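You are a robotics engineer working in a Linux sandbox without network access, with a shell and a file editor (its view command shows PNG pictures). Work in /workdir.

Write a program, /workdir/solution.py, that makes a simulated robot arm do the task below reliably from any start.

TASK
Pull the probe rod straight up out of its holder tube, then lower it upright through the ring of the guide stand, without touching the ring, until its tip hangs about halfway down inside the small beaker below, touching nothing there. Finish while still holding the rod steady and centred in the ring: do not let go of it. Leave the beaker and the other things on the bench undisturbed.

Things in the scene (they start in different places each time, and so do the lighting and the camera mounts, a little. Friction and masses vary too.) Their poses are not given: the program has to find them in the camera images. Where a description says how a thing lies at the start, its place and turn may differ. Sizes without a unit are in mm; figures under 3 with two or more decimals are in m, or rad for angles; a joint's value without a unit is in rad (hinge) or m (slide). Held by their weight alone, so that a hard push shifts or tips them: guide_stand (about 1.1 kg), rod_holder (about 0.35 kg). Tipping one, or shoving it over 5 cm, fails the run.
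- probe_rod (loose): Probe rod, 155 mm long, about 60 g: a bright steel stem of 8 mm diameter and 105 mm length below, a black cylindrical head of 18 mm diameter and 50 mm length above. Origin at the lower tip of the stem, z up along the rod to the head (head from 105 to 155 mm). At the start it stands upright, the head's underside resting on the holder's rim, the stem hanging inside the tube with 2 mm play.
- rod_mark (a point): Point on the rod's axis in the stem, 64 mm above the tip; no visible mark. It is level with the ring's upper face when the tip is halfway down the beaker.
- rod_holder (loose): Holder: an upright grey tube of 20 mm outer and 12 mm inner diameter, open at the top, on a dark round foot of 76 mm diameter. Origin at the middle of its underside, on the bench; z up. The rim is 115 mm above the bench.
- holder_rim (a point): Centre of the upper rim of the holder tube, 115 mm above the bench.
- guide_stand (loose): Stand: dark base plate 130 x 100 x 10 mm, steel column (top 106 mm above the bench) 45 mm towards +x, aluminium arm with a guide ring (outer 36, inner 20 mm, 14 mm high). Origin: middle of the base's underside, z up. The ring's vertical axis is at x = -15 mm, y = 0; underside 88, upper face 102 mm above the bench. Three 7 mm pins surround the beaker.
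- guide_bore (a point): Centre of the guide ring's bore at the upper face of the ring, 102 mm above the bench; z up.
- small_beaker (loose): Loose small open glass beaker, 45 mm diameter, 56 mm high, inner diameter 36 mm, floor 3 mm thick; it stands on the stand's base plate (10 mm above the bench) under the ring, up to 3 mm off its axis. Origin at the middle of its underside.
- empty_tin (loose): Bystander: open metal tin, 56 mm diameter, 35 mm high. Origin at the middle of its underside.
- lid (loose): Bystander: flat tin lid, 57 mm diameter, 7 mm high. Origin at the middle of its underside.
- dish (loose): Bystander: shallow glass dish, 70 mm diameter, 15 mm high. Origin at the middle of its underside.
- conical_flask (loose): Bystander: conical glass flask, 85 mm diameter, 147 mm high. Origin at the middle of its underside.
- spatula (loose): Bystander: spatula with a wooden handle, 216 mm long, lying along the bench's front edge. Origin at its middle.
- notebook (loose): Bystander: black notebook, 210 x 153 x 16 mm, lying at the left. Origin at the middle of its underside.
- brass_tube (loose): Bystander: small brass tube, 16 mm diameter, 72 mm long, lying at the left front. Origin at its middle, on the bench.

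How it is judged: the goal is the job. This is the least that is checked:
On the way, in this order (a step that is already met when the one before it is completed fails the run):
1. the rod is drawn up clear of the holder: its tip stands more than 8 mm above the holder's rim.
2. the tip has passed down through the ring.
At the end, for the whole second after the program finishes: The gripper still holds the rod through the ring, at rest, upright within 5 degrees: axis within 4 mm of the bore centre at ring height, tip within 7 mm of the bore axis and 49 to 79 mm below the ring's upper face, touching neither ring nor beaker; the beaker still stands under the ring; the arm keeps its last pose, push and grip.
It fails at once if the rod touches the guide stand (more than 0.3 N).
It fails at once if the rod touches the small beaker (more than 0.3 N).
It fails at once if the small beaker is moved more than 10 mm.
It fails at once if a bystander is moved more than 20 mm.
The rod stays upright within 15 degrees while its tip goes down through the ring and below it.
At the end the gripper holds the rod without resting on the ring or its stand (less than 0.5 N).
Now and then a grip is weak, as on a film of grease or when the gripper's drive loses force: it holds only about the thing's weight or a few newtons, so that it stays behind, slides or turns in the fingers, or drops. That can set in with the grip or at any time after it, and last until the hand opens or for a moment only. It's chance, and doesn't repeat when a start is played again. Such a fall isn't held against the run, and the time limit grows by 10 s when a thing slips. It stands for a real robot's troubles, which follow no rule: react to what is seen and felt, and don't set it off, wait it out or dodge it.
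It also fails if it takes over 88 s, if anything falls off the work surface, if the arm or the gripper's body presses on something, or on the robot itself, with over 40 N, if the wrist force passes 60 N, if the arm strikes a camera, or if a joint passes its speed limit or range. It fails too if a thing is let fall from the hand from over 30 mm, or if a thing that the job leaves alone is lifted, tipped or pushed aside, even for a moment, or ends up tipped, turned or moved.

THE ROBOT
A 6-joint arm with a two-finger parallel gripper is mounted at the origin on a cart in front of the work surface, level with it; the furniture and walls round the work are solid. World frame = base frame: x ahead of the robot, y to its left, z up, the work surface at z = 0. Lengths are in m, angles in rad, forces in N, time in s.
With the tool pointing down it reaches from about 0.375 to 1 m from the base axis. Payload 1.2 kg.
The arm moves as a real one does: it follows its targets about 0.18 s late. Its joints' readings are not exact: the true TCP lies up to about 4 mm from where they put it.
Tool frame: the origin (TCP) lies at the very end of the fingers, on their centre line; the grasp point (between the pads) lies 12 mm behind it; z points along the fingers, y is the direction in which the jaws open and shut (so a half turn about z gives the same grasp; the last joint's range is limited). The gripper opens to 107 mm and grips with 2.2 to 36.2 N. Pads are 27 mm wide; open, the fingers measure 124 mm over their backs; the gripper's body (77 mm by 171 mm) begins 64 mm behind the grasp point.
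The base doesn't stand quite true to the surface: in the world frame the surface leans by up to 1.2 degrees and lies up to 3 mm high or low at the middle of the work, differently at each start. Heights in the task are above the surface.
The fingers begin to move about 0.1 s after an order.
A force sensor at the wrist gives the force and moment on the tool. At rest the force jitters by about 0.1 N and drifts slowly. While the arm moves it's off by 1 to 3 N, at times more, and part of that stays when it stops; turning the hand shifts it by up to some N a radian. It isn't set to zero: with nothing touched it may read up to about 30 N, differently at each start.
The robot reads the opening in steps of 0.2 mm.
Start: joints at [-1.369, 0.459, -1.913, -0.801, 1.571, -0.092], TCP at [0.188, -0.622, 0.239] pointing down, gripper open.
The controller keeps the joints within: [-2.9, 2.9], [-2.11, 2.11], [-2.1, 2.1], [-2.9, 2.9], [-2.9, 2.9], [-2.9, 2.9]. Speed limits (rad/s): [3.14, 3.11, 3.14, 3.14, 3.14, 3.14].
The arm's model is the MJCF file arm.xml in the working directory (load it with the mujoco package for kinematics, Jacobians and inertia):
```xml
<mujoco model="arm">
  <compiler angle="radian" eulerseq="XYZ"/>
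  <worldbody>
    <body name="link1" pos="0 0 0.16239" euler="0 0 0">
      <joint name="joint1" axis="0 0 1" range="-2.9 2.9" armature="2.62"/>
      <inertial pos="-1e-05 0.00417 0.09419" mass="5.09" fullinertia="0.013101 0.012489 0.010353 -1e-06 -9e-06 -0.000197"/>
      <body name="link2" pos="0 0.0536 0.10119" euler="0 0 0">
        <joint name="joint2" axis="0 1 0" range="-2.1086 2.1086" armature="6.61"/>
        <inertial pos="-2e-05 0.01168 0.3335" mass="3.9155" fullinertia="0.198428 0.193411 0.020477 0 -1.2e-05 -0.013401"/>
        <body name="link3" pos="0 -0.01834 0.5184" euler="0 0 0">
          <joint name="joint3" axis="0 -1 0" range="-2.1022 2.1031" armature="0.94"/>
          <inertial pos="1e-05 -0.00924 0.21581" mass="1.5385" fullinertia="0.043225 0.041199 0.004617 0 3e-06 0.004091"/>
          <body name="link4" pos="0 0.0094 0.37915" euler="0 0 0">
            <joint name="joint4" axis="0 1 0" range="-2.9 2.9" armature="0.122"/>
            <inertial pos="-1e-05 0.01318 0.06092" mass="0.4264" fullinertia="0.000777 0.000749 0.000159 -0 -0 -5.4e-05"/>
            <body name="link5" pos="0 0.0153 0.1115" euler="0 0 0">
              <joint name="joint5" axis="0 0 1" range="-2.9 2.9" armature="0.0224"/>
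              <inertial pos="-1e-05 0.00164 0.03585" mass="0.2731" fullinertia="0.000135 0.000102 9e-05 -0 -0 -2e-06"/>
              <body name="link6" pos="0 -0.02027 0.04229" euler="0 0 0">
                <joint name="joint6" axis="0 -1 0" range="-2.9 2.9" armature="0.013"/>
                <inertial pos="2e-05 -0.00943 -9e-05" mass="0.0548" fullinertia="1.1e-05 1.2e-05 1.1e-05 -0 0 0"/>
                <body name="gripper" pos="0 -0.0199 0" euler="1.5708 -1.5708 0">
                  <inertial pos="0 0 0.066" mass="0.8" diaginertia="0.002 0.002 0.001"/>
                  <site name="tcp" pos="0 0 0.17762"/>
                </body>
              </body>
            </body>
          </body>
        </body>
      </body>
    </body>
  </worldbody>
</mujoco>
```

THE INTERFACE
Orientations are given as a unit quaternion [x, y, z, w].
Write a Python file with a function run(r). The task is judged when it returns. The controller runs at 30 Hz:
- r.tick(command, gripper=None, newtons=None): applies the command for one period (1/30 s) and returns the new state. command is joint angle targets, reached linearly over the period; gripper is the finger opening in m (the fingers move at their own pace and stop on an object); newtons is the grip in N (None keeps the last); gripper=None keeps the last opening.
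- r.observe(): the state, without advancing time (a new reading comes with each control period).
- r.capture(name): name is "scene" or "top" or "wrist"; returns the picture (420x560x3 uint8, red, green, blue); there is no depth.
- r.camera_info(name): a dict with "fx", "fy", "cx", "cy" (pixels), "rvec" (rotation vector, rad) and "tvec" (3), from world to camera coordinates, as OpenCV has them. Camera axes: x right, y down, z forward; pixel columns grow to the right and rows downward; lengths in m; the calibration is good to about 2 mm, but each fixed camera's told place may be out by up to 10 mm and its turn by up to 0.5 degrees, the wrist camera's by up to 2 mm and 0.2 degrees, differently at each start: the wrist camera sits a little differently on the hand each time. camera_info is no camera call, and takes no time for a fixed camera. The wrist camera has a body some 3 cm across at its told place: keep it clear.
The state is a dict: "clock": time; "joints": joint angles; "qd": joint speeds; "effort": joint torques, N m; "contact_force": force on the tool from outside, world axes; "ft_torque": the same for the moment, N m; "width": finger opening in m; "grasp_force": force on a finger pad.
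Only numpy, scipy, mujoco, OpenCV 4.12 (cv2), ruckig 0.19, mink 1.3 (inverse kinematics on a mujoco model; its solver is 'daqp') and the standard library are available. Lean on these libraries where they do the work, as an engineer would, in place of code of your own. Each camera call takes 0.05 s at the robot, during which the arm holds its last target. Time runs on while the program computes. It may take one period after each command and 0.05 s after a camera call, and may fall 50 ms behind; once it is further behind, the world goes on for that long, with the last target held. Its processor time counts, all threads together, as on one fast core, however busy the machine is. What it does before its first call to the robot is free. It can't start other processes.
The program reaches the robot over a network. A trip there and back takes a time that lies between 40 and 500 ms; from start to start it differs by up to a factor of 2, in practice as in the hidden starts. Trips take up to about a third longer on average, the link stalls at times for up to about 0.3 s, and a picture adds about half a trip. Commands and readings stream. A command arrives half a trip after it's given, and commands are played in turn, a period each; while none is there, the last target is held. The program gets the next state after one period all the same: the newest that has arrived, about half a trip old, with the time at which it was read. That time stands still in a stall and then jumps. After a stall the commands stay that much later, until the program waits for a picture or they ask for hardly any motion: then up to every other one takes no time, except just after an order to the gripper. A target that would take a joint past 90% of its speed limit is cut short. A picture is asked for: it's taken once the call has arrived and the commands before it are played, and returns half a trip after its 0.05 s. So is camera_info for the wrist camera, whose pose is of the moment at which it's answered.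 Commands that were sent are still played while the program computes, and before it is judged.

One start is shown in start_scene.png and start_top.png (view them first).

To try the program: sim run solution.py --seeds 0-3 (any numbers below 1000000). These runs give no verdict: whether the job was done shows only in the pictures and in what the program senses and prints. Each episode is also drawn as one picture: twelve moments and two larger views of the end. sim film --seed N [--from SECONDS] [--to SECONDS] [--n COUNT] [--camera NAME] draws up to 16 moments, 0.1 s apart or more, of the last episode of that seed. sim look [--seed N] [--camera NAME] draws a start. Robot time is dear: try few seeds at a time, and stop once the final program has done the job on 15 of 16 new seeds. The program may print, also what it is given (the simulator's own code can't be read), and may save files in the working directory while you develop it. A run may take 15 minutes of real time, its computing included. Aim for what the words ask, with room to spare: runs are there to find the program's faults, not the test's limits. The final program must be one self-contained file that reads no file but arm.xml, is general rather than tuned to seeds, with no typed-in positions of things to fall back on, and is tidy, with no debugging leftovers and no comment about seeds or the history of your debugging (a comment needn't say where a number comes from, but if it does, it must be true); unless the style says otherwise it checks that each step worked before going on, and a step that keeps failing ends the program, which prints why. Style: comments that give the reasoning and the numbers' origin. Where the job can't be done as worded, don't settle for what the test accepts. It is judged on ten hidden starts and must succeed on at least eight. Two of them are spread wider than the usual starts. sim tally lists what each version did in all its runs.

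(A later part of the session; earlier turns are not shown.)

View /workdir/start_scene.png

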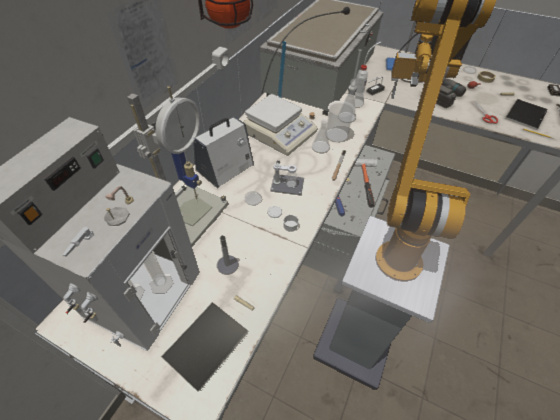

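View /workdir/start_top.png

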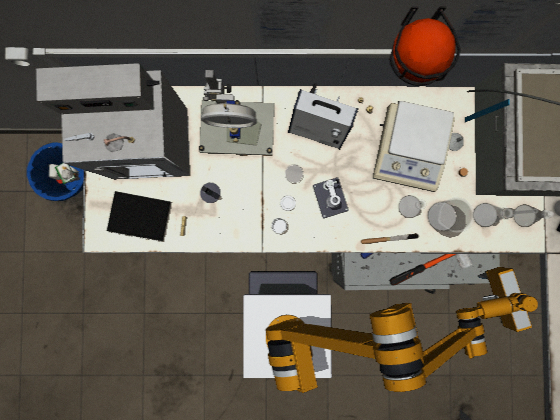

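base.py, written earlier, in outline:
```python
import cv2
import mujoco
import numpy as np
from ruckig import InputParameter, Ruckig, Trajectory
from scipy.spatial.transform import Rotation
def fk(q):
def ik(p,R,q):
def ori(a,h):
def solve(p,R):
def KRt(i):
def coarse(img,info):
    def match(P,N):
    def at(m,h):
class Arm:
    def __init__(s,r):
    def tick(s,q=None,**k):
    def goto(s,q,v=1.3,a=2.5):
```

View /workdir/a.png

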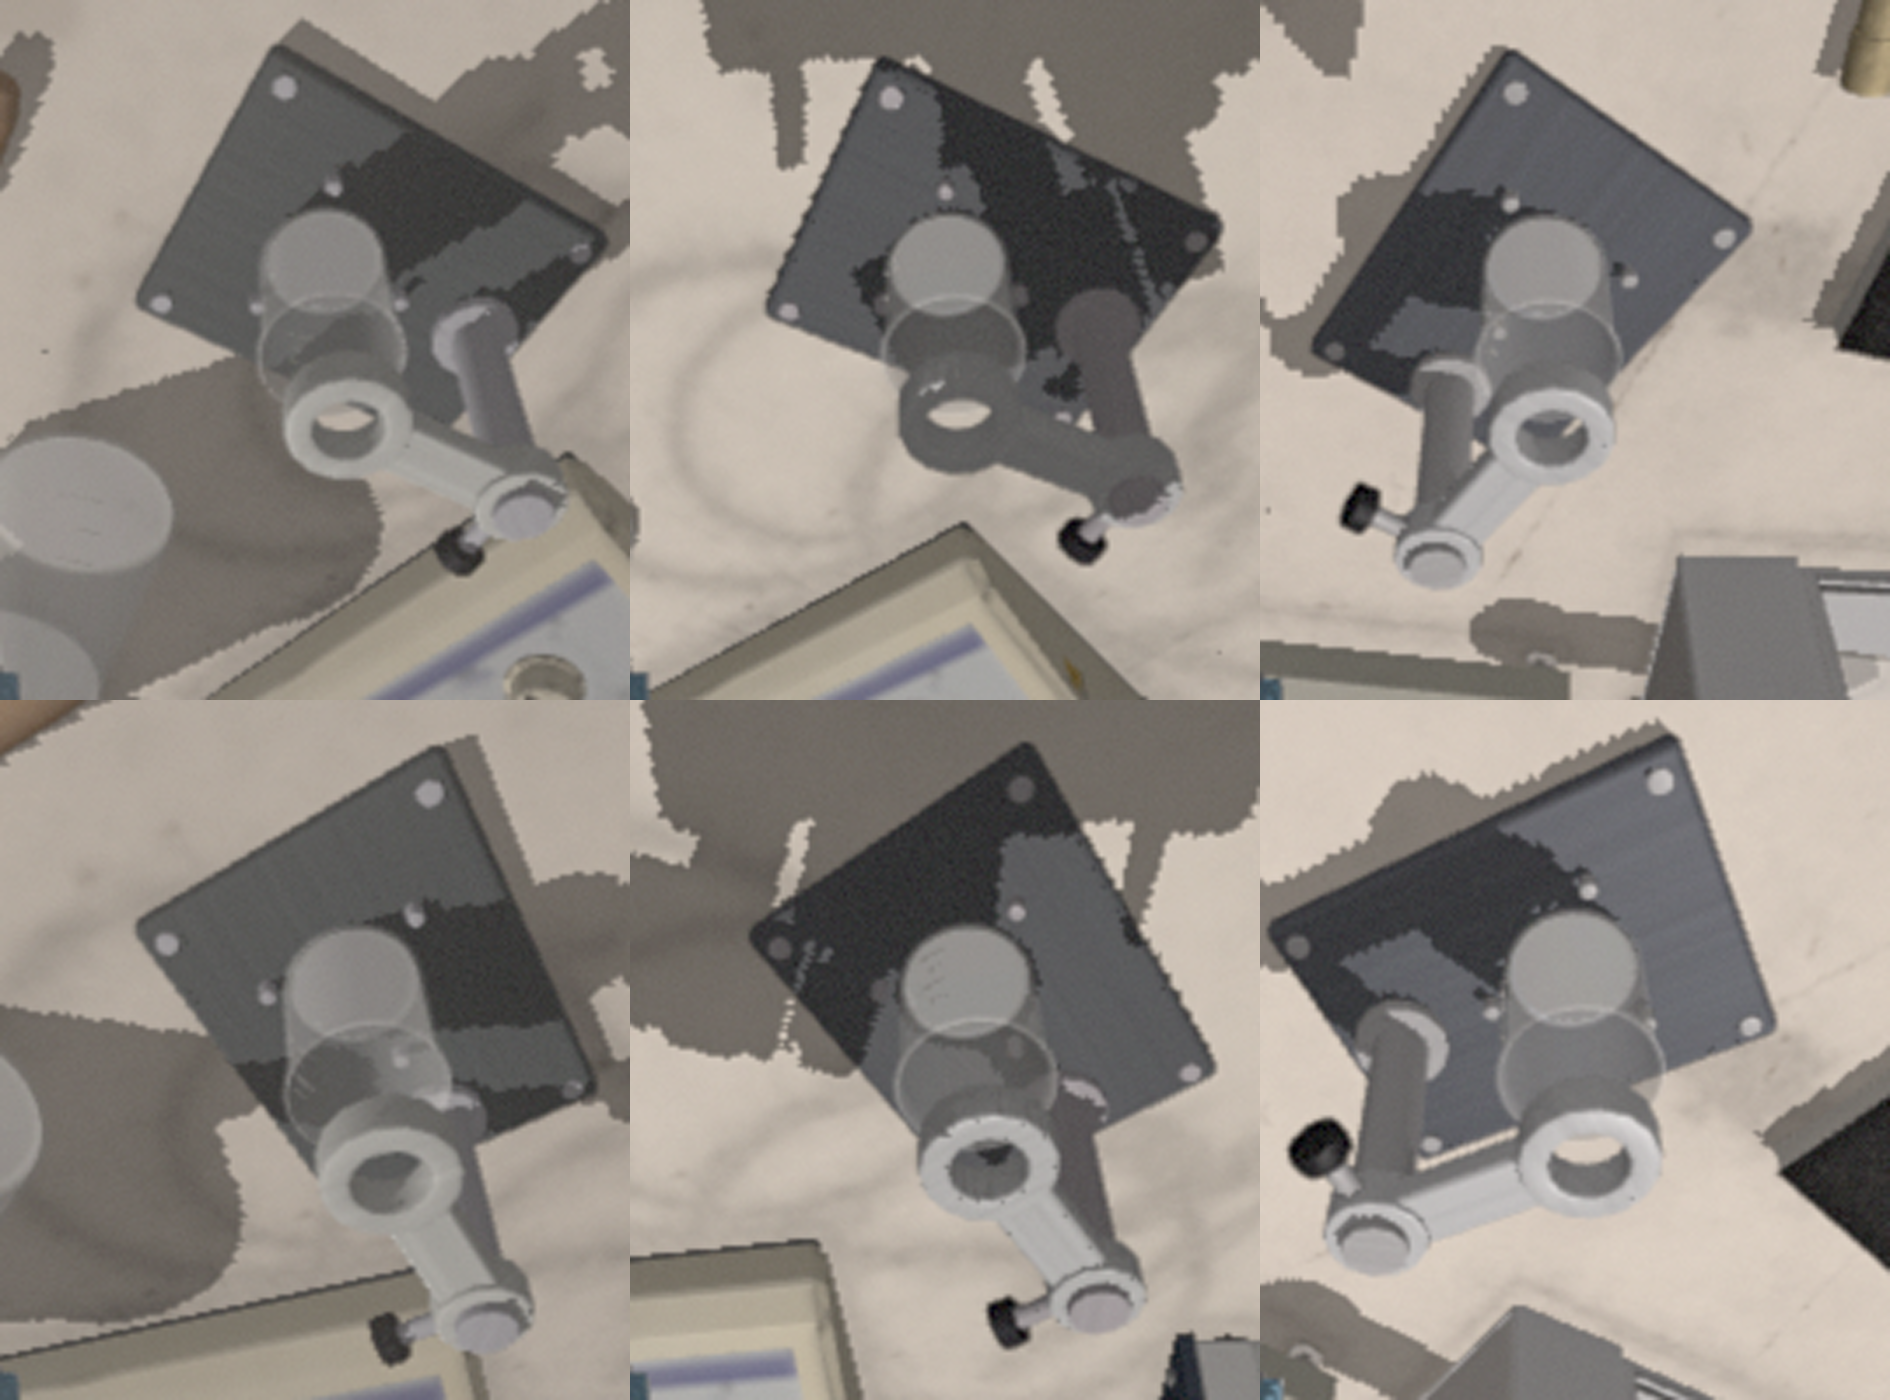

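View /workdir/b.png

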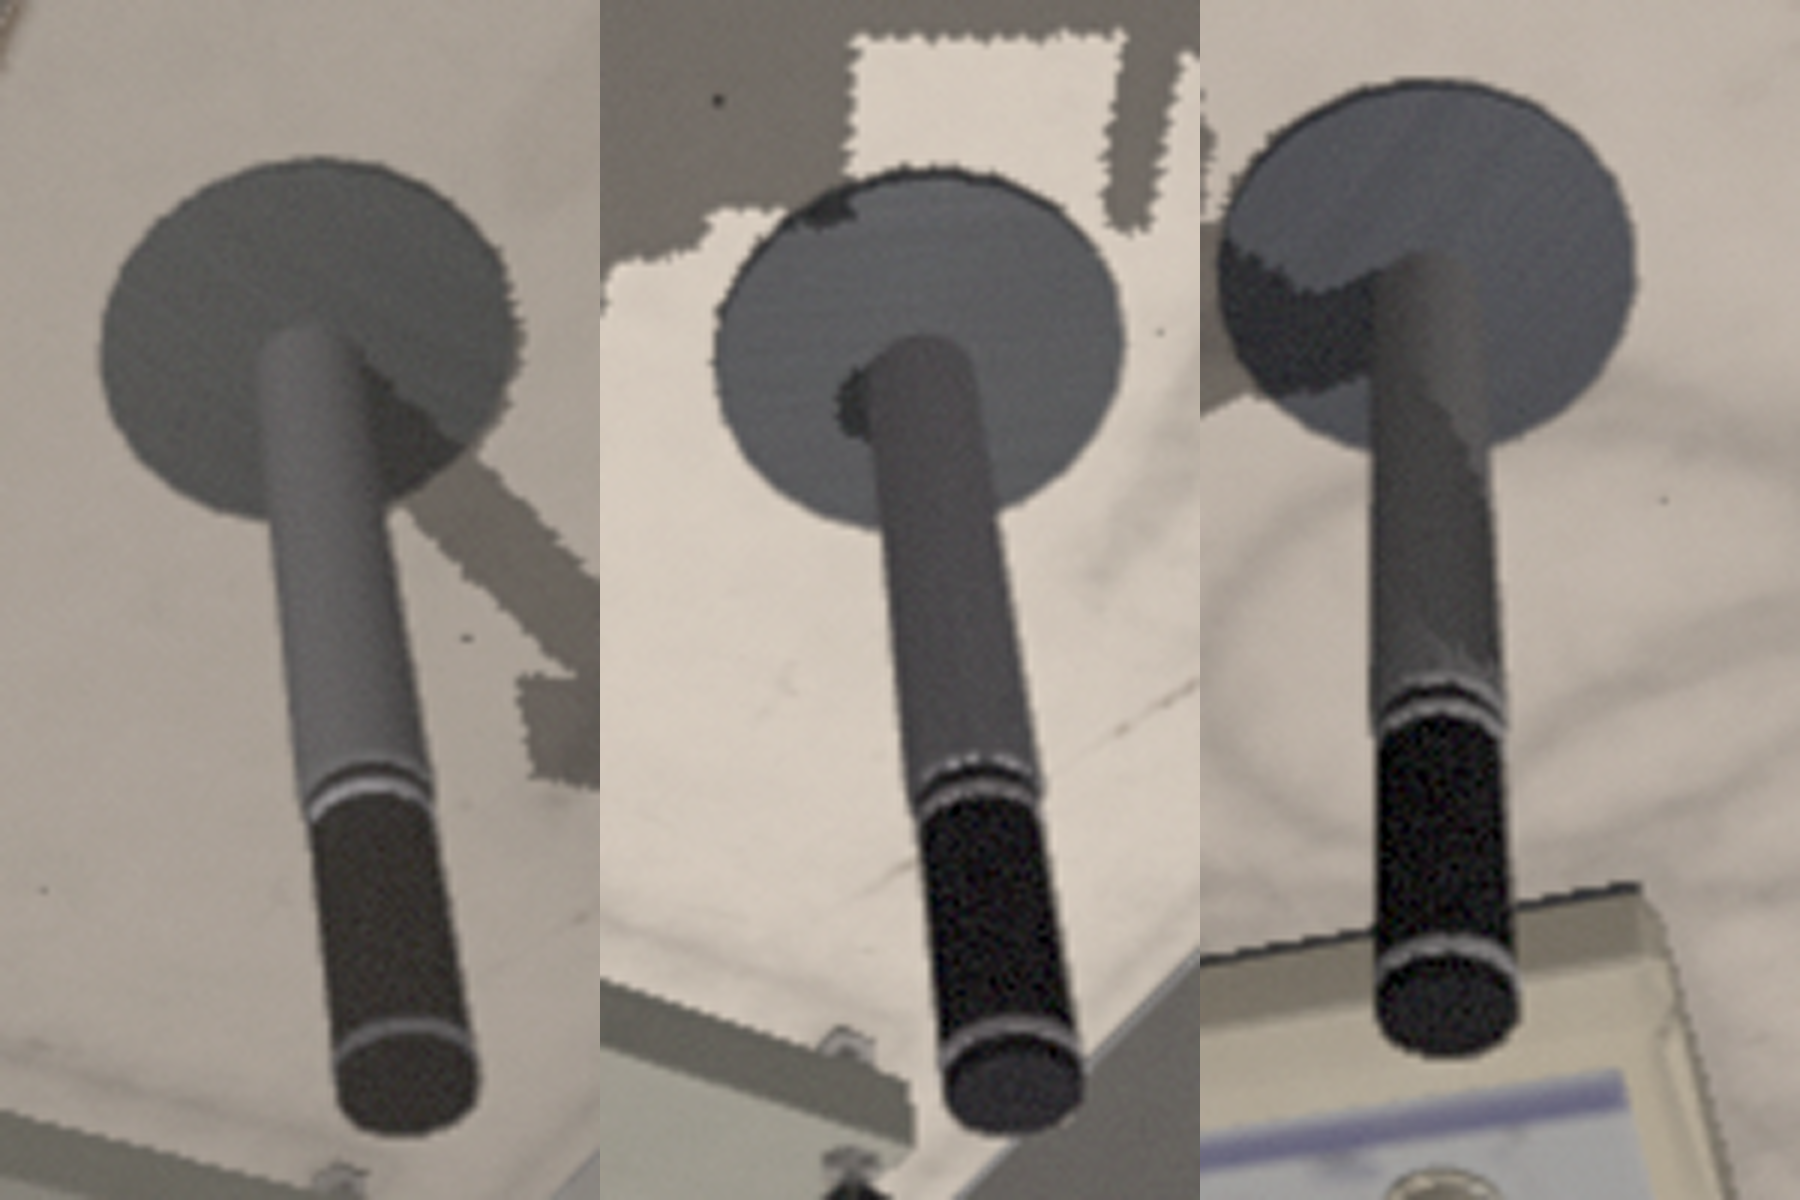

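```bash
cd /workdir; cat > vis.py <<'E'
from base import *
def rot(v): return cv2.Rodrigues(np.asarray(v,float))[0]
def rotvec(R): return Rotation.from_matrix(R).as_rotvec()
def unit(v): return v/np.linalg.norm(v,axis=-1,keepdims=True)
class View:
    def __init__(s,image,K,C,R):
        s.K,s.C,s.R=K,C,R;s.image=image
        s.rgb=cv2.GaussianBlur(image.astype(np.float32),(0,0),.6)
    def project(s,P):
        X=(P-s.C)@s.R@s.K.T
        return X[...,:2]/X[...,2:]
    def sample(s,uv):
        uv=uv.astype(np.float32)
        return cv2.remap(s.rgb,uv[...,0],uv[...,1],cv2.INTER_LINEAR,borderMode=cv2.BORDER_REPLICATE)
def circle(r,z,n,sign,cx=0.):
    a=np.linspace(0,2*np.pi,n,endpoint=False);N=np.c_[np.cos(a),np.sin(a),0*a]
    return np.c_[r*N+[cx,0,z],np.cross(UP,N),N,np.full(n,sign)]
def facing(E,eye): return ((eye-E[:,:3])*E[:,6:9]).sum(1)>0
def near(E,eye): return E[facing(E,eye)]
def far(E,eye): return E[~facing(E,eye)]
def segment(a,b,N,n,sign):
    a,b=np.array(a,float),np.array(b,float)
    return np.c_[np.linspace(a,b,n),np.tile(np.r_[unit(b-a),N,sign],(n,1))]
def flanks(r,z0,z1,n,sign,eye,cx=0.):
    d=eye[:2]-[cx,0];out=[]
    for s in(-1,1):
        a=np.arctan2(d[1],d[0])+s*np.arccos(min(1,r/np.hypot(*d)));N=np.array([np.cos(a),np.sin(a),0])
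        out.append(segment(r*N+[cx,0,z0],r*N+[cx,0,z1],N,n,sign))
    return np.vstack(out)
def hidden(E,eye,cyls):
    P=E[:,:3];D=eye-P;h=np.zeros(len(P),bool)
    for cx,r,z0,z1 in cyls:
        t0=np.maximum((z0-P[:,2])/D[:,2],0);t1=(z1-P[:,2])/D[:,2];c=[cx,0]-P[:,:2]
        t=np.clip((c*D[:,:2]).sum(1)/(D[:,:2]**2).sum(1),t0,t1)
        h|=(t1>t0)&(np.linalg.norm(c-t[:,None]*D[:,:2],axis=1)<r)
    return h
def visible(E,eye,cyls): return E[~hidden(E,eye,cyls)]
def stand_edges(eye):
    # origin: bore centre on upper face
    arm=[(x,.011,-.014,0) for x in(.024,.034,.044)]+[(.06,.017,-.02,.004)]
    plate=[]
    for N,half,length,n in(((1,0,0),.065,.044,24),((-1,0,0),.065,.044,24),((0,1,0),.05,.059,32),((0,-1,0),.05,.059,32)):
        N=np.array(N,float);mid=np.array([.015,0,-.102])+half*N;T=np.cross(UP,N)
        if (eye-mid)@N<0:mid=mid+[0,0,.01]
        plate.append(segment(mid-length*T,mid+length*T,N,n,1))
    plate=visible(np.vstack(plate),eye,arm+[(0,.02,-.014,0),(0,.025,-.092,-.036),(.06,.013,-.092,0)])
    outer=np.vstack([circle(.018,0,56,0),near(circle(.018,-.014,56,0),eye),flanks(.018,-.012,-.002,4,0,eye)])
    outer=outer[(outer[:,0]<0)|(abs(outer[:,1])>.011)]
    low=far(circle(.01,-.014,36,0),eye)
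    low=low[hidden(low,eye,[(0,.009,-.0001,0)])]
    return [plate,visible(outer,eye,arm),np.vstack([circle(.01,0,40,0),low])]
def holder_edges(eye):
    # origin: rim centre
    foot=np.vstack([near(circle(.038,-.115,72,1),eye),far(circle(.038,-.115+FOOT,72,1),eye)])
    return [visible(foot,eye,[(0,.013,-.11,.05)]),flanks(.01,-.065,-.004,20,1,eye)]
FOOT=.008
BANDS=(.004,.006,.0475,.0495)
def head_edges(eye):
    # origin: underside of the head
    out=[flanks(.009,.008,.045,16,1,eye),far(circle(.009,.05,36,1),eye)]
    return out
def rod_in_holder(eye): return holder_edges(eye)+head_edges(eye)
def outline(view,model,p,R):
    G=model(R.T@(view.C-p));E=np.vstack(G);g=np.concatenate([np.full(len(e),i) for i,e in enumerate(G)])
    P=E[:,:3]@R.T+p;uv=view.project(P)
    t=unit(view.project(P+1e-4*E[:,3:6]@R.T)-uv);n=np.c_[-t[:,1],t[:,0]]
    n*=np.where(((view.project(P+1e-4*E[:,6:9]@R.T)-uv)*n).sum(1)<0,-1,1)[:,None]
    ok=(uv>4).all(1)&(uv<[555,345]).all(1)
    return P[ok],uv[ok],n[ok],E[ok,9],g[ok]
def contrast(a,b,sign):
    d=b-a
    return np.where(sign==0,np.sqrt((d*d).mean(-1)),d.mean(-1)*sign)/((a+b).mean(-1)/2+25)
def search(view,model,p,R,reach=.036,yaws=(0,)):
    s=np.arange(-reach,reach+1e-6,.003);S=np.stack(np.meshgrid(s,s,0),-1).reshape(-1,3);best=(-9,)
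    for y in yaws:
        Q=R@rot(UP*y);P,uv,n,sign,g=[x[::2] for x in outline(view,model,p,Q)]
        U=view.project(P+S[:,None]);c=contrast(view.sample(U-2*n),view.sample(U+2*n),sign)
        sc=(c/(abs(c)+.25)).mean(1);k=sc.argmax()
        if sc[k]>best[0]:best=(sc[k],p+S[k],Q)
    return best
def find_edges(view,uv,n,sign,reach):
    s=np.arange(-reach-1.5,reach+1.6,.5);t=np.c_[-n[:,1],n[:,0]][:,None]
    U=uv[:,None]+s[:,None]*n[:,None]
    prof=(view.sample(U)+view.sample(U+.8*t)+view.sample(U-.8*t))/3
    d=prof[:,2:]-prof[:,:-2];sg=sign[:,None]
    grad=np.where(sg==0,np.sqrt((d*d).mean(-1)),d.mean(-1)*sg);s=s[1:-1]
    c=grad/(prof[:,1:-1].mean(-1)+25)
    peak=(grad[:,1:-1]>=grad[:,:-2])&(grad[:,1:-1]>grad[:,2:])
    q=np.maximum(c[:,1:-1],0);q=q/(q+.1)*peak
    k=(q*np.exp(-.5*(s[1:-1]/(.8*reach))**2)).argmax(1);i=np.arange(len(k))
    a,b,e=grad[i,k],grad[i,k+1],grad[i,k+2]
    off=s[k+1]+.25*(a-e)/np.minimum(a-2*b+e,-1e-6)*peak[i,k]
    return off,q[i,k]*(b>2.5)
def fit(views,model,p,R,prior,reaches=(5,4,3,2,2,1.5,1.5)):
    p0,R0,W=prior
    for reach in reaches:
        J=[];r=[];w=[];gs=[];dbg=[]
        for v in views:
            P,uv,n,sign,g=outline(v,model,p,R);off,q=find_edges(v,uv,n,sign,reach)
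            G=np.stack([((v.project(P+1e-5*e)-uv)*n).sum(1)/1e-5 for e in np.eye(3)],1)
            J.append(np.c_[G,np.cross(P-p,G)]);r.append(off);w.append(q);gs.append(g);dbg.append((uv,n,off,q))
        J,r,w,gs=np.vstack(J),np.concatenate(r),np.concatenate(w),np.concatenate(gs)
        e=np.r_[p0-p,rotvec(R0@R.T)];d=np.zeros(6)
        for _ in range(4):
            ww=w/(1+((r-J@d)/(.3*reach))**2)**2/1.0**2
            H=J.T@(ww[:,None]*J)+W;d=np.linalg.solve(H,J.T@(ww*r)+W@e)
        p=p+d[:3];R=rot(d[3:])@R
    good=(abs(r-J@d)<.8)&(w>.15)
    return p,R,H,np.array([good[gs==i].mean() for i in np.unique(gs)]),dbg
def draw(view,dbg,z=5):
    uv,n,off,q=dbg;lo=np.maximum(uv.min(0)-12,0).astype(int);hi=(uv.max(0)+12).astype(int)
    im=cv2.resize((255*(view.image[lo[1]:hi[1],lo[0]:hi[0]]/255.)**.7).astype(np.uint8),None,fx=z,fy=z,interpolation=cv2.INTER_CUBIC)
    for u,m,o,w in zip(uv,n,off,q):
        cv2.circle(im,tuple(np.rint((u-lo+.5)*z-.5).astype(int)),1,(255,0,0),-1)
        if w>.15:cv2.circle(im,tuple(np.rint((u+o*m-lo+.5)*z-.5).astype(int)),1,(0,255,0),-1)
    return im
def tile(ims,cols,name):
    h=max(i.shape[0] for i in ims);w=max(i.shape[1] for i in ims);o=np.zeros((h*-(-len(ims)//cols),w*cols,3),np.uint8)
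    for k,i in enumerate(ims):o[k//cols*h:k//cols*h+i.shape[0],k%cols*w:k%cols*w+i.shape[1]]=i
    cv2.imwrite(name,o[...,::-1])
E
cat > an7.py <<'E'
from vis import *
import pickle,glob,time
np.set_printoptions(precision=2,suppress=True,linewidth=160)
A=[];B=[]
for f in sorted(glob.glob('data/p1_*')):
    d=pickle.load(open(f,'rb'));K,Rc,t=KRt(d['wi']);p,R=fk(d['q0']);cp=R.T@(-Rc.T@t-p);cR=R.T@Rc.T
    for name,model,p0,R0,L in(('stand',stand_edges,np.r_[d['st'],.102],rot(UP*d['yaw']),A),('holder',rod_in_holder,np.r_[d['ho'],.115],np.eye(3),B)):
        vs=[];W=np.diag(1/np.array([.03,.03,.01,.015,.015,.3])**2)
        for n,im,q in d['V']:
            if n!=name:continue
            p,R=fk(q);v=View(im,K,p+R@cp,R@cR);vs.append(v);t0=time.time()
            sc,p,R=search(v,model,p0,R0,yaws=(-.08,0,.08) if name=='stand' else(0,));t1=time.time()
            p,R,H,good,dbg=fit([v],model,p,R,(p0,R0,W));L.append(draw(v,dbg[0],4))
            print(name,round(sc,2),p*1000,np.degrees(R[:2,2]),np.sqrt(np.diag(np.linalg.inv(H)))[:3]*1000,good,round(t1-t0,2),round(time.time()-t1,2))
        p,R,H,good,dbg=fit(vs,model,p,R,(p0,R0,W));print('  joint',p*1000,np.degrees(R[:2,2]),good,'coarse',p0)
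tile(A,3,'a.png');tile(B,5,'b.png')
E
python an7.py
```

View /workdir/a.png

```text
stand 0.53 [ 452.29 -292.5   104.12] [0.03 0.06] [0.51 0.61 0.96] [0.97 0.93 0.76] 0.07 0.09
stand 0.49 [ 454.61 -287.69  106.09] [-0.58  0.42] [0.83 0.29 1.  ] [0.98 0.67 0.84] 0.06 0.04
stand 0.49 [ 454.06 -289.83  105.39] [-0.31 -0.03] [0.72 0.3  0.87] [0.98 0.66 0.82] 0.06 0.04
  joint [ 452.05 -288.45  108.62] [-0.77  0.16] [0.57 0.53 0.65] coarse [ 0.45 -0.31  0.1 ]
holder 0.67 [435.56 168.23 110.86] [0.44 1.02] [1.74 0.18 1.61] [0.82 0.97 1.   1.  ] 0.01 0.03
holder 0.64 [431.4  171.57 114.76] [-0.57  0.59] [1.18 1.83 1.9 ] [0.59 0.95 0.94 0.94] 0.01 0.03
holder 0.67 [432.75 170.65 113.78] [-0.29  0.93] [1.3  0.9  1.23] [0.7 1.  1.  1. ] 0.01 0.03
  joint [429.18 168.17 117.09] [-1.41  0.04] [0.47 0.76 0.94 0.69] coarse [0.43 0.15 0.12]
stand 0.49 [ 488.88 -226.14   96.62] [-0.47 -0.03] [0.72 0.82 1.28] [0.96 0.46 0.32] 0.05 0.04
stand 0.57 [ 490.66 -222.48   97.97] [-0.59 -0.29] [0.73 0.28 0.91] [0.95 0.77 0.84] 0.07 0.04
stand 0.56 [ 491.39 -224.52   96.38] [-0.4  -0.75] [0.64 0.25 0.77] [1.   0.85 0.9 ] 0.08 0.04
  joint [ 487.83 -223.76  100.49] [-0.15 -0.6 ] [0.58 0.52 0.66] coarse [ 0.49 -0.24  0.1 ]
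holder 0.72 [493.06 218.15 109.22] [0.45 0.08] [1.5  0.23 1.39] [0.95 0.93 1.   1.  ] 0.01 0.03
holder 0.73 [489.9  225.38 109.55] [-0.2   1.21] [0.75 1.32 1.3 ] [1. 1. 1. 1.] 0.02 0.03
holder 0.72 [490.7  221.59 111.6 ] [-0.09  0.57] [1.27 0.98 1.28] [0.71 1.   1.   1.  ] 0.02 0.03
  joint [485.12 217.17 117.04] [-1.79 -0.49] [0.41 0.97 0.84 0.79] coarse [0.49 0.2  0.12]
stand 0.56 [461.04 282.27 101.56] [ 0.53 -0.27] [0.71 0.28 0.92] [1.   0.79 0.82] 0.06 0.05
stand 0.54 [456.16 286.68 104.62] [ 0.03 -0.56] [0.39 0.83 1.06] [0.95 0.86 0.76] 0.06 0.04
stand 0.5 [458.35 285.29 103.67] [ 0.48 -0.59] [0.56 0.57 0.9 ] [0.96 0.82 0.8 ] 0.06 0.04
  joint [455.68 282.32 108.82] [-0.17 -1.67] [0.51 0.54 0.56] coarse [0.47 0.29 0.1 ]
holder 0.69 [ 413.95 -288.92  109.46] [ 0.06 -0.8 ] [1.12 1.67 1.94] [0.63 0.97 1.   1.  ] 0.01 0.03
holder 0.66 [ 417.8  -284.44  108.54] [ 0.52 -0.76] [1.88 0.14 1.85] [0.74 0.97 1.   1.  ] 0.01 0.03
holder 0.62 [ 416.58 -287.1   109.07] [ 0.32 -1.  ] [1.47 0.7  1.42] [0.65 0.97 0.97 1.  ] 0.01 0.03
  joint [ 411.77 -284.5   114.04] [-1.18 -0.13] [0.47 0.66 0.56 0.8 ] coarse [ 0.42 -0.28  0.12]
```

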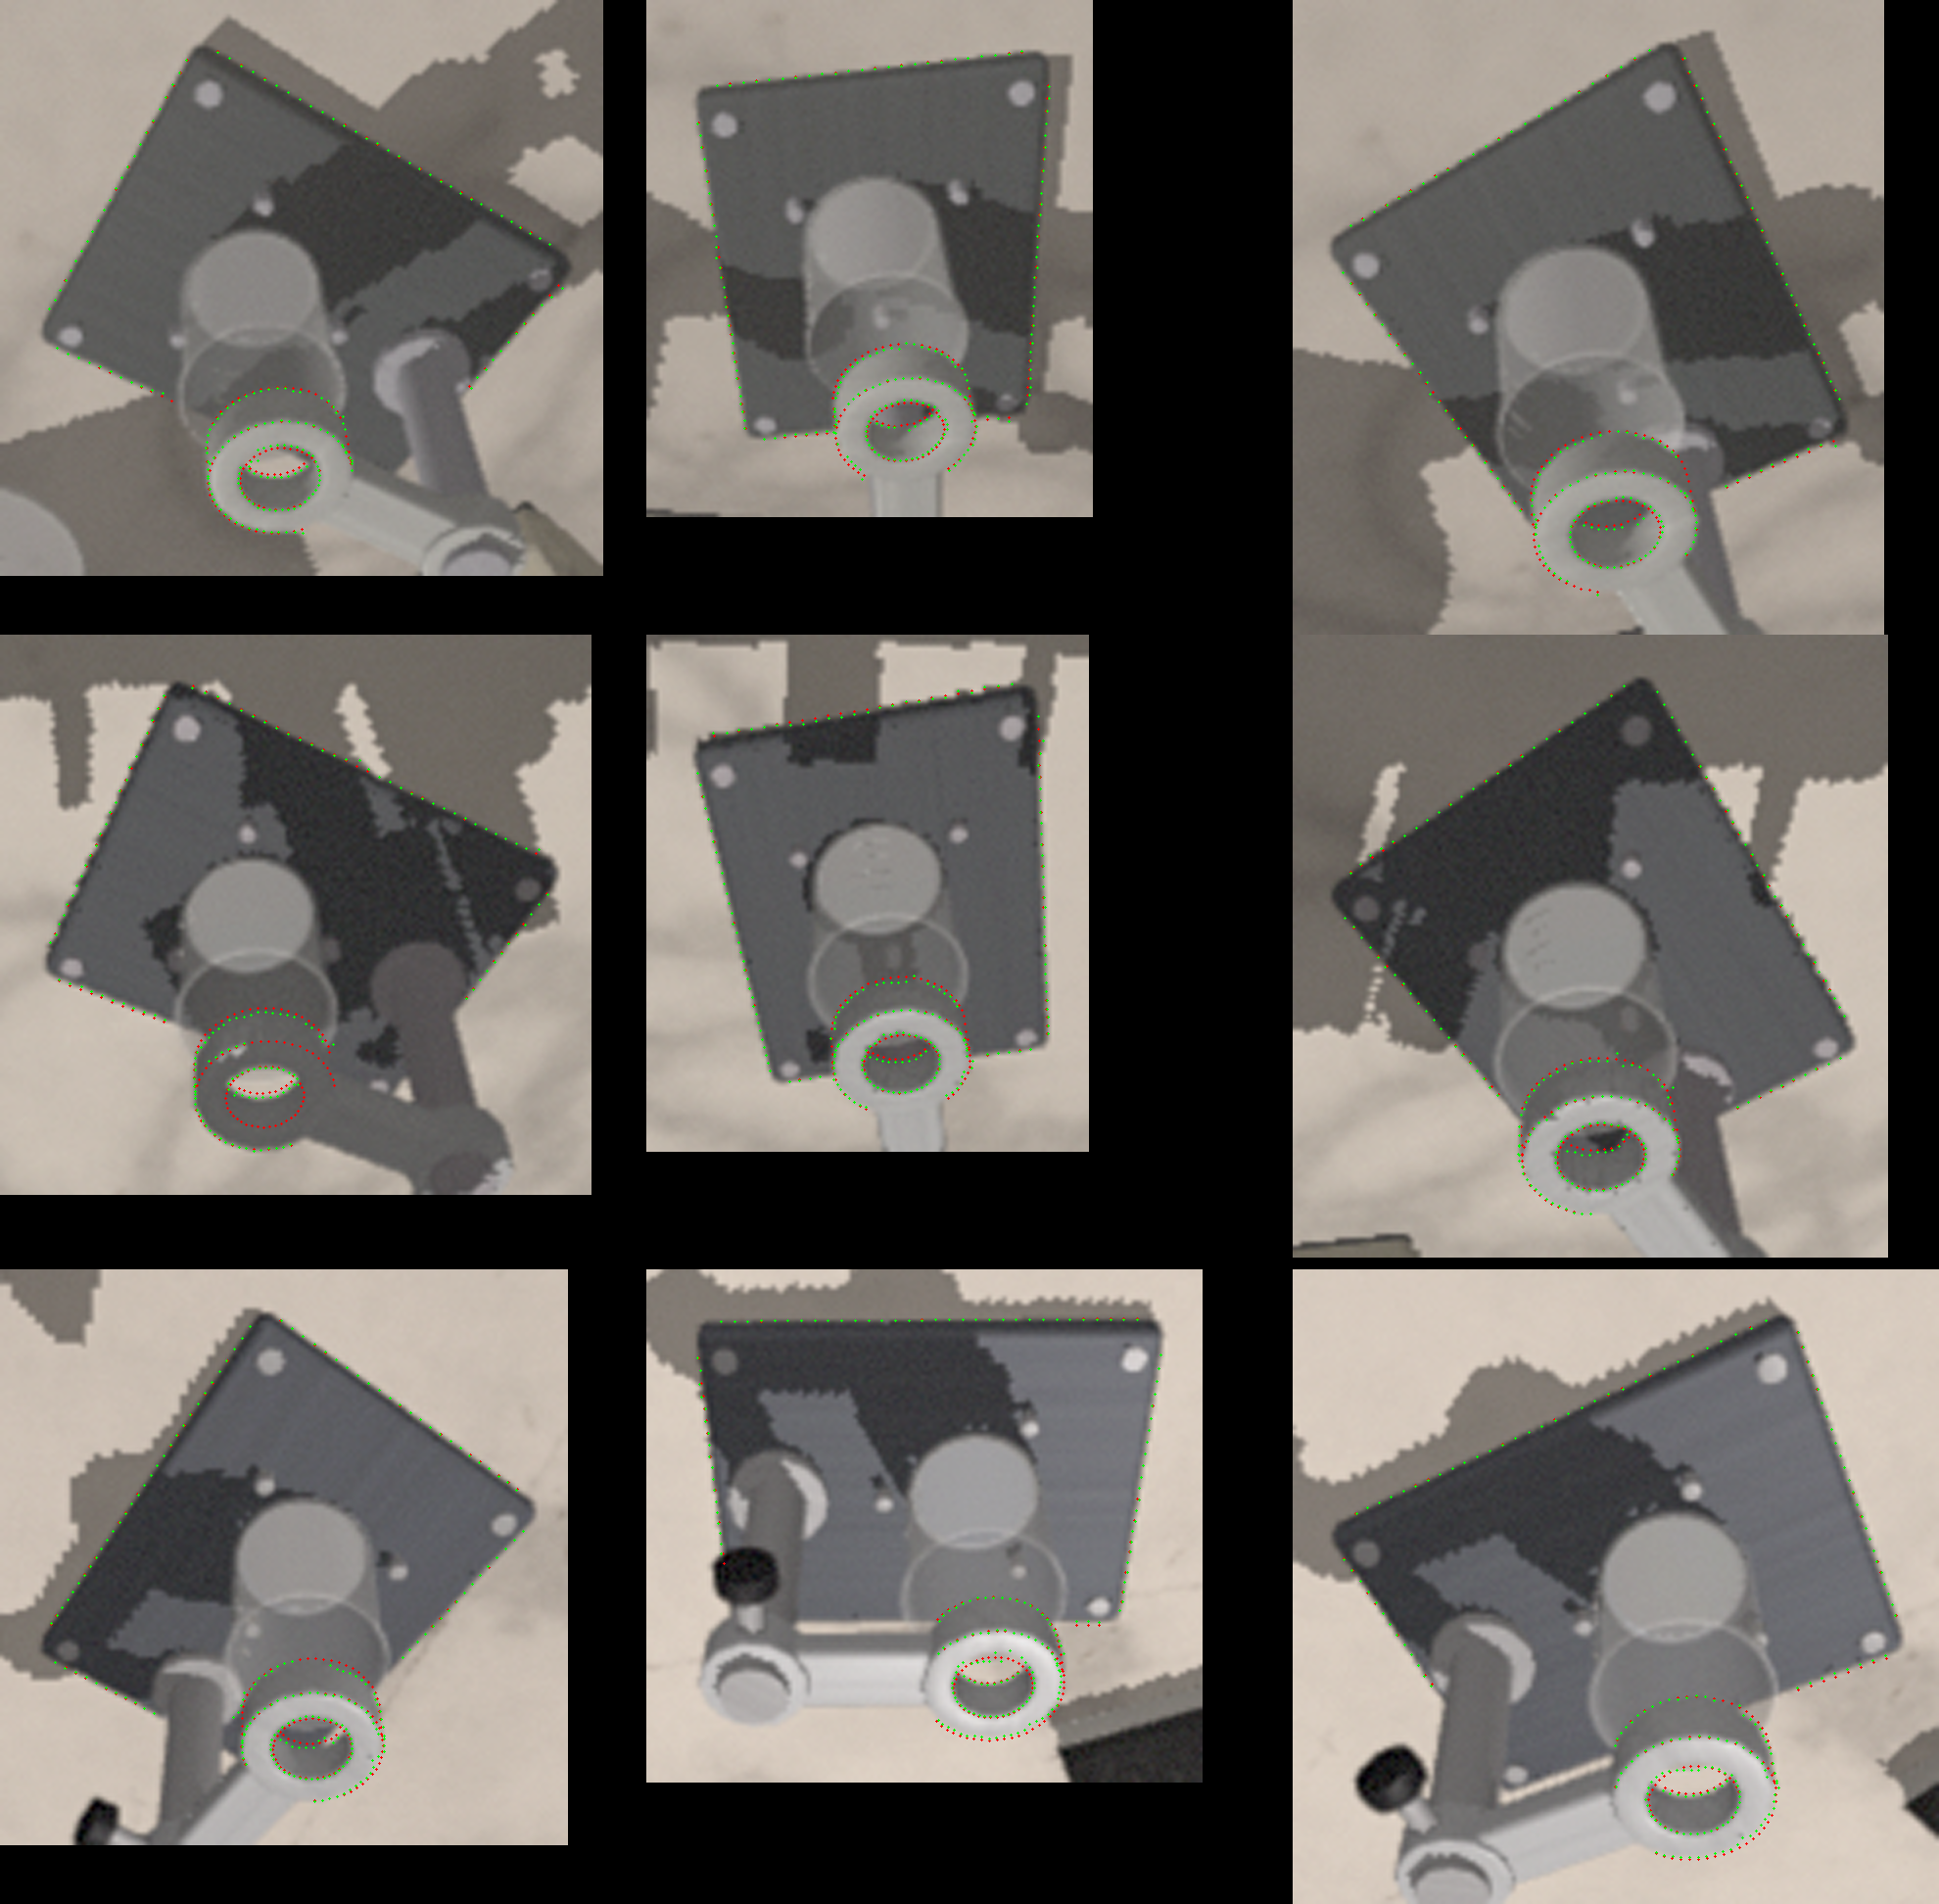

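```bash
cd /workdir; cat > vis2.py <<'E'
from vis import *
SH=dict(plate=.001,ring=.001,bore=.001,foot=.008,footr=.001,headr=.001,b0=.005,b1=.048,tipr=.001,grow=0.)
def rounded(E,eye,z,rho,keep='outline'):
    # E rows on a sharp edge between side face N and flat face z*UP
    E=E.copy();P,T,N=E[:,:3],E[:,3:6],E[:,6:9];Z=z*UP;D=eye-P
    sil=((D*N).sum(1)>0)!=(D@Z>0)
    m=unit(np.cross(T,D));m*=np.sign((m*(N+Z)).sum(1))[:,None]
    m[~sil]=unit(N+Z)[~sil]
    P+=rho*(m-N-Z);N[sil]=m[sil]
    return E[sil] if keep=='outline' else E[~sil&(D@Z>0)]
def stand_edges(eye):
    arm=[(x,.011,-.014,0) for x in(.024,.034,.044)]+[(.06,.017,-.02,.004)]
    plate=[]
    for N,half,length,n in(((1,0,0),.065,.042,24),((-1,0,0),.065,.042,24),((0,1,0),.05,.057,32),((0,-1,0),.05,.057,32)):
        N=np.array(N,float);T=np.cross(UP,N)
        for z in(-1,1):
            mid=np.array([.015,0,-.097+.005*z])+half*N
            plate.append(rounded(segment(mid-length*T,mid+length*T,N,n,1),eye,z,SH['plate']))
    plate=visible(np.vstack(plate),eye,arm+[(0,.02,-.014,0),(0,.025,-.092,-.036),(.06,.013,-.092,0)])
    outer=np.vstack([rounded(circle(.018,0,56,0),eye,1,SH['ring']),rounded(circle(.018,-.014,56,0),eye,-1,SH['ring']),flanks(.018,-.012,-.002,4,0,eye),rounded(circle(.018,0,40,-1),eye,1,SH['ring'],'crease')])
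    outer=outer[(outer[:,0]<0)|(abs(outer[:,1])>.011)]
    top=circle(.01,0,36,0);top[:,6:9]*=-1;low=top.copy();low[:,2]=-.014;cr=top.copy();cr[:,9]=-1
    low=rounded(low,eye,-1,SH['bore'])
    low=low[hidden(low,eye,[(0,.009,-.0001,0)])]
    return [plate,visible(outer,eye,arm),np.vstack([rounded(top,eye,1,SH['bore']),low,rounded(cr,eye,1,SH['bore'],'crease')])]
def holder_edges(eye):
    foot=np.vstack([rounded(circle(.038,-.115,72,1),eye,-1,SH['footr']),rounded(circle(.038,-.115+SH['foot'],72,1),eye,1,SH['footr'])])
    return [visible(foot,eye,[(0,.013,-.11,.05)]),flanks(.01,-.065,-.004,20,1,eye)]
def head_edges(eye):
    return [flanks(.009,.008,.045,16,1,eye),rounded(circle(.009,.05,36,1),eye,1,SH['headr'])]
def rod_in_holder(eye): return holder_edges(eye)+head_edges(eye)
E
cat > an8.py <<'E'
from vis2 import *
import pickle,glob,time
np.set_printoptions(precision=2,suppress=True,linewidth=160)
Ds=[pickle.load(open(f,'rb')) for f in sorted(glob.glob('data/p1_*'))]
def go(name,show=False):
  A=[];out=[]
  for d in Ds:
    K,Rc,t=KRt(d['wi']);p,R=fk(d['q0']);cp=R.T@(-Rc.T@t-p);cR=R.T@Rc.T
    model,p0,R0=(stand_edges,np.r_[d['st'],.102],rot(UP*d['yaw'])) if name=='stand' else (rod_in_holder,np.r_[d['ho'],.115],np.eye(3))
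    W=np.diag(1/np.array([.03,.03,.01,.015,.015,.3])**2);M=[];ps=[];res=[];hs=[]
    for n,im,q in d['V']:
        if n!=name:continue
        pt,Rt=fk(q);v=View(im,K,pt+Rt@cp,Rt@cR)
        sc,p,R=search(v,model,p0,R0,yaws=(-.08,0,.08) if name=='stand' else(0,))
        p,R,H,good,dbg=fit([v],model,p,R,(p0,R0,W));A.append(draw(v,dbg[0],5));ps.append(p);hs.append(v.R[:2,2]/np.hypot(*v.R[:2,2]))
        res.append(np.average(np.minimum(abs(dbg[0][2]),1),weights=dbg[0][3]))
    dh=hs[1]-hs[0];dp=(ps[1]-ps[0])[:2]
    out.append([dp@dh/(dh@dh)*1000,(dp[0]*dh[1]-dp[1]*dh[0])/(dh@dh)*1000,(ps[1]-ps[0])[2]*1000,np.mean(res)])
  if show:tile(A,5,'b.png')
  return np.array(out).T.tolist().__class__(map(np.array,np.array(out).T))
for pl,rg in((0,0),(.001,.001),(.002,.001),(.001,.002),(.002,.002),(.003,.002)):
    SH.update(plate=pl,ring=rg,bore=rg);print(pl,rg,go('stand'))
for ft,fr,hr in((.008,0,0),(.008,.001,.001),(.006,.001,.001),(.004,.001,.001),(.006,.002,.002),(.004,.001,.002),(.002,.001,.001)):
    SH.update(foot=ft,footr=fr,headr=hr);print(ft,fr,hr,go('holder',ft==.006))
E
python an8.py
```

```text
0 0 [array([5.78, 4.47, 6.95]), array([-0.57,  0.02, -1.6 ]), array([1.94, 1.49, 2.96]), array([0.29, 0.3 , 0.27])]
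0.001 0.001 [array([5.11, 3.81, 6.23]), array([-0.13, -0.22, -0.92]), array([1.42, 1.22, 1.93]), array([0.21, 0.23, 0.2 ])]
0.002 0.001 [array([3.98, 2.8 , 5.35]), array([ 0.06,  0.1 , -0.33]), array([1.22, 0.82, 1.25]), array([0.21, 0.23, 0.2 ])]
0.001 0.002 [array([5.2 , 3.87, 6.09]), array([ 0.1 , -0.23, -1.17]), array([1.18, 1.01, 1.89]), array([0.2 , 0.23, 0.2 ])]
0.002 0.002 [array([4.15, 2.87, 5.26]), array([ 0.17,  0.08, -0.52]), array([1.15, 0.77, 1.17]), array([0.19, 0.23, 0.19])]
0.003 0.002 [array([3.1 , 1.93, 4.26]), array([ 0.19,  0.49, -0.07]), array([1.27, 0.42, 0.67]), array([0.2 , 0.24, 0.19])]
0.008 0 0 [array([5.05, 8.54, 6.31]), array([-2.79,  0.23,  1.03]), array([ 3.9 ,  0.33, -0.92]), array([0.29, 0.22, 0.31])]
0.008 0.001 0.001 [array([4.7 , 7.29, 6.22]), array([-2.25, -0.08,  1.71]), array([ 3.34,  0.71, -1.64]), array([0.26, 0.17, 0.28])]
0.006 0.001 0.001 [array([4.19, 5.37, 6.28]), array([-0.85, -0.14, -0.04]), array([2.02, 0.96, 0.31]), array([0.2 , 0.16, 0.19])]
0.004 0.001 0.001 [array([2.7 , 4.01, 4.37]), array([-0.83, -1.29,  0.53]), array([ 2.15,  2.24, -0.06]), array([0.23, 0.23, 0.23])]
0.006 0.002 0.002 [array([2.67, 4.03, 4.84]), array([-0.82, -0.46,  0.27]), array([2.09, 1.38, 0.13]), array([0.22, 0.19, 0.21])]
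0.004 0.001 0.002 [array([2.6 , 3.96, 4.41]), array([-0.84, -1.15,  0.52]), array([ 2.11,  2.07, -0.07]), array([0.23, 0.22, 0.22])]
0.002 0.001 0.001 [array([2.65, 5.26, 3.58]), array([-2.58, -0.44,  2.34]), array([ 3.83,  1.27, -1.9 ]), array([0.29, 0.28, 0.31])]
```

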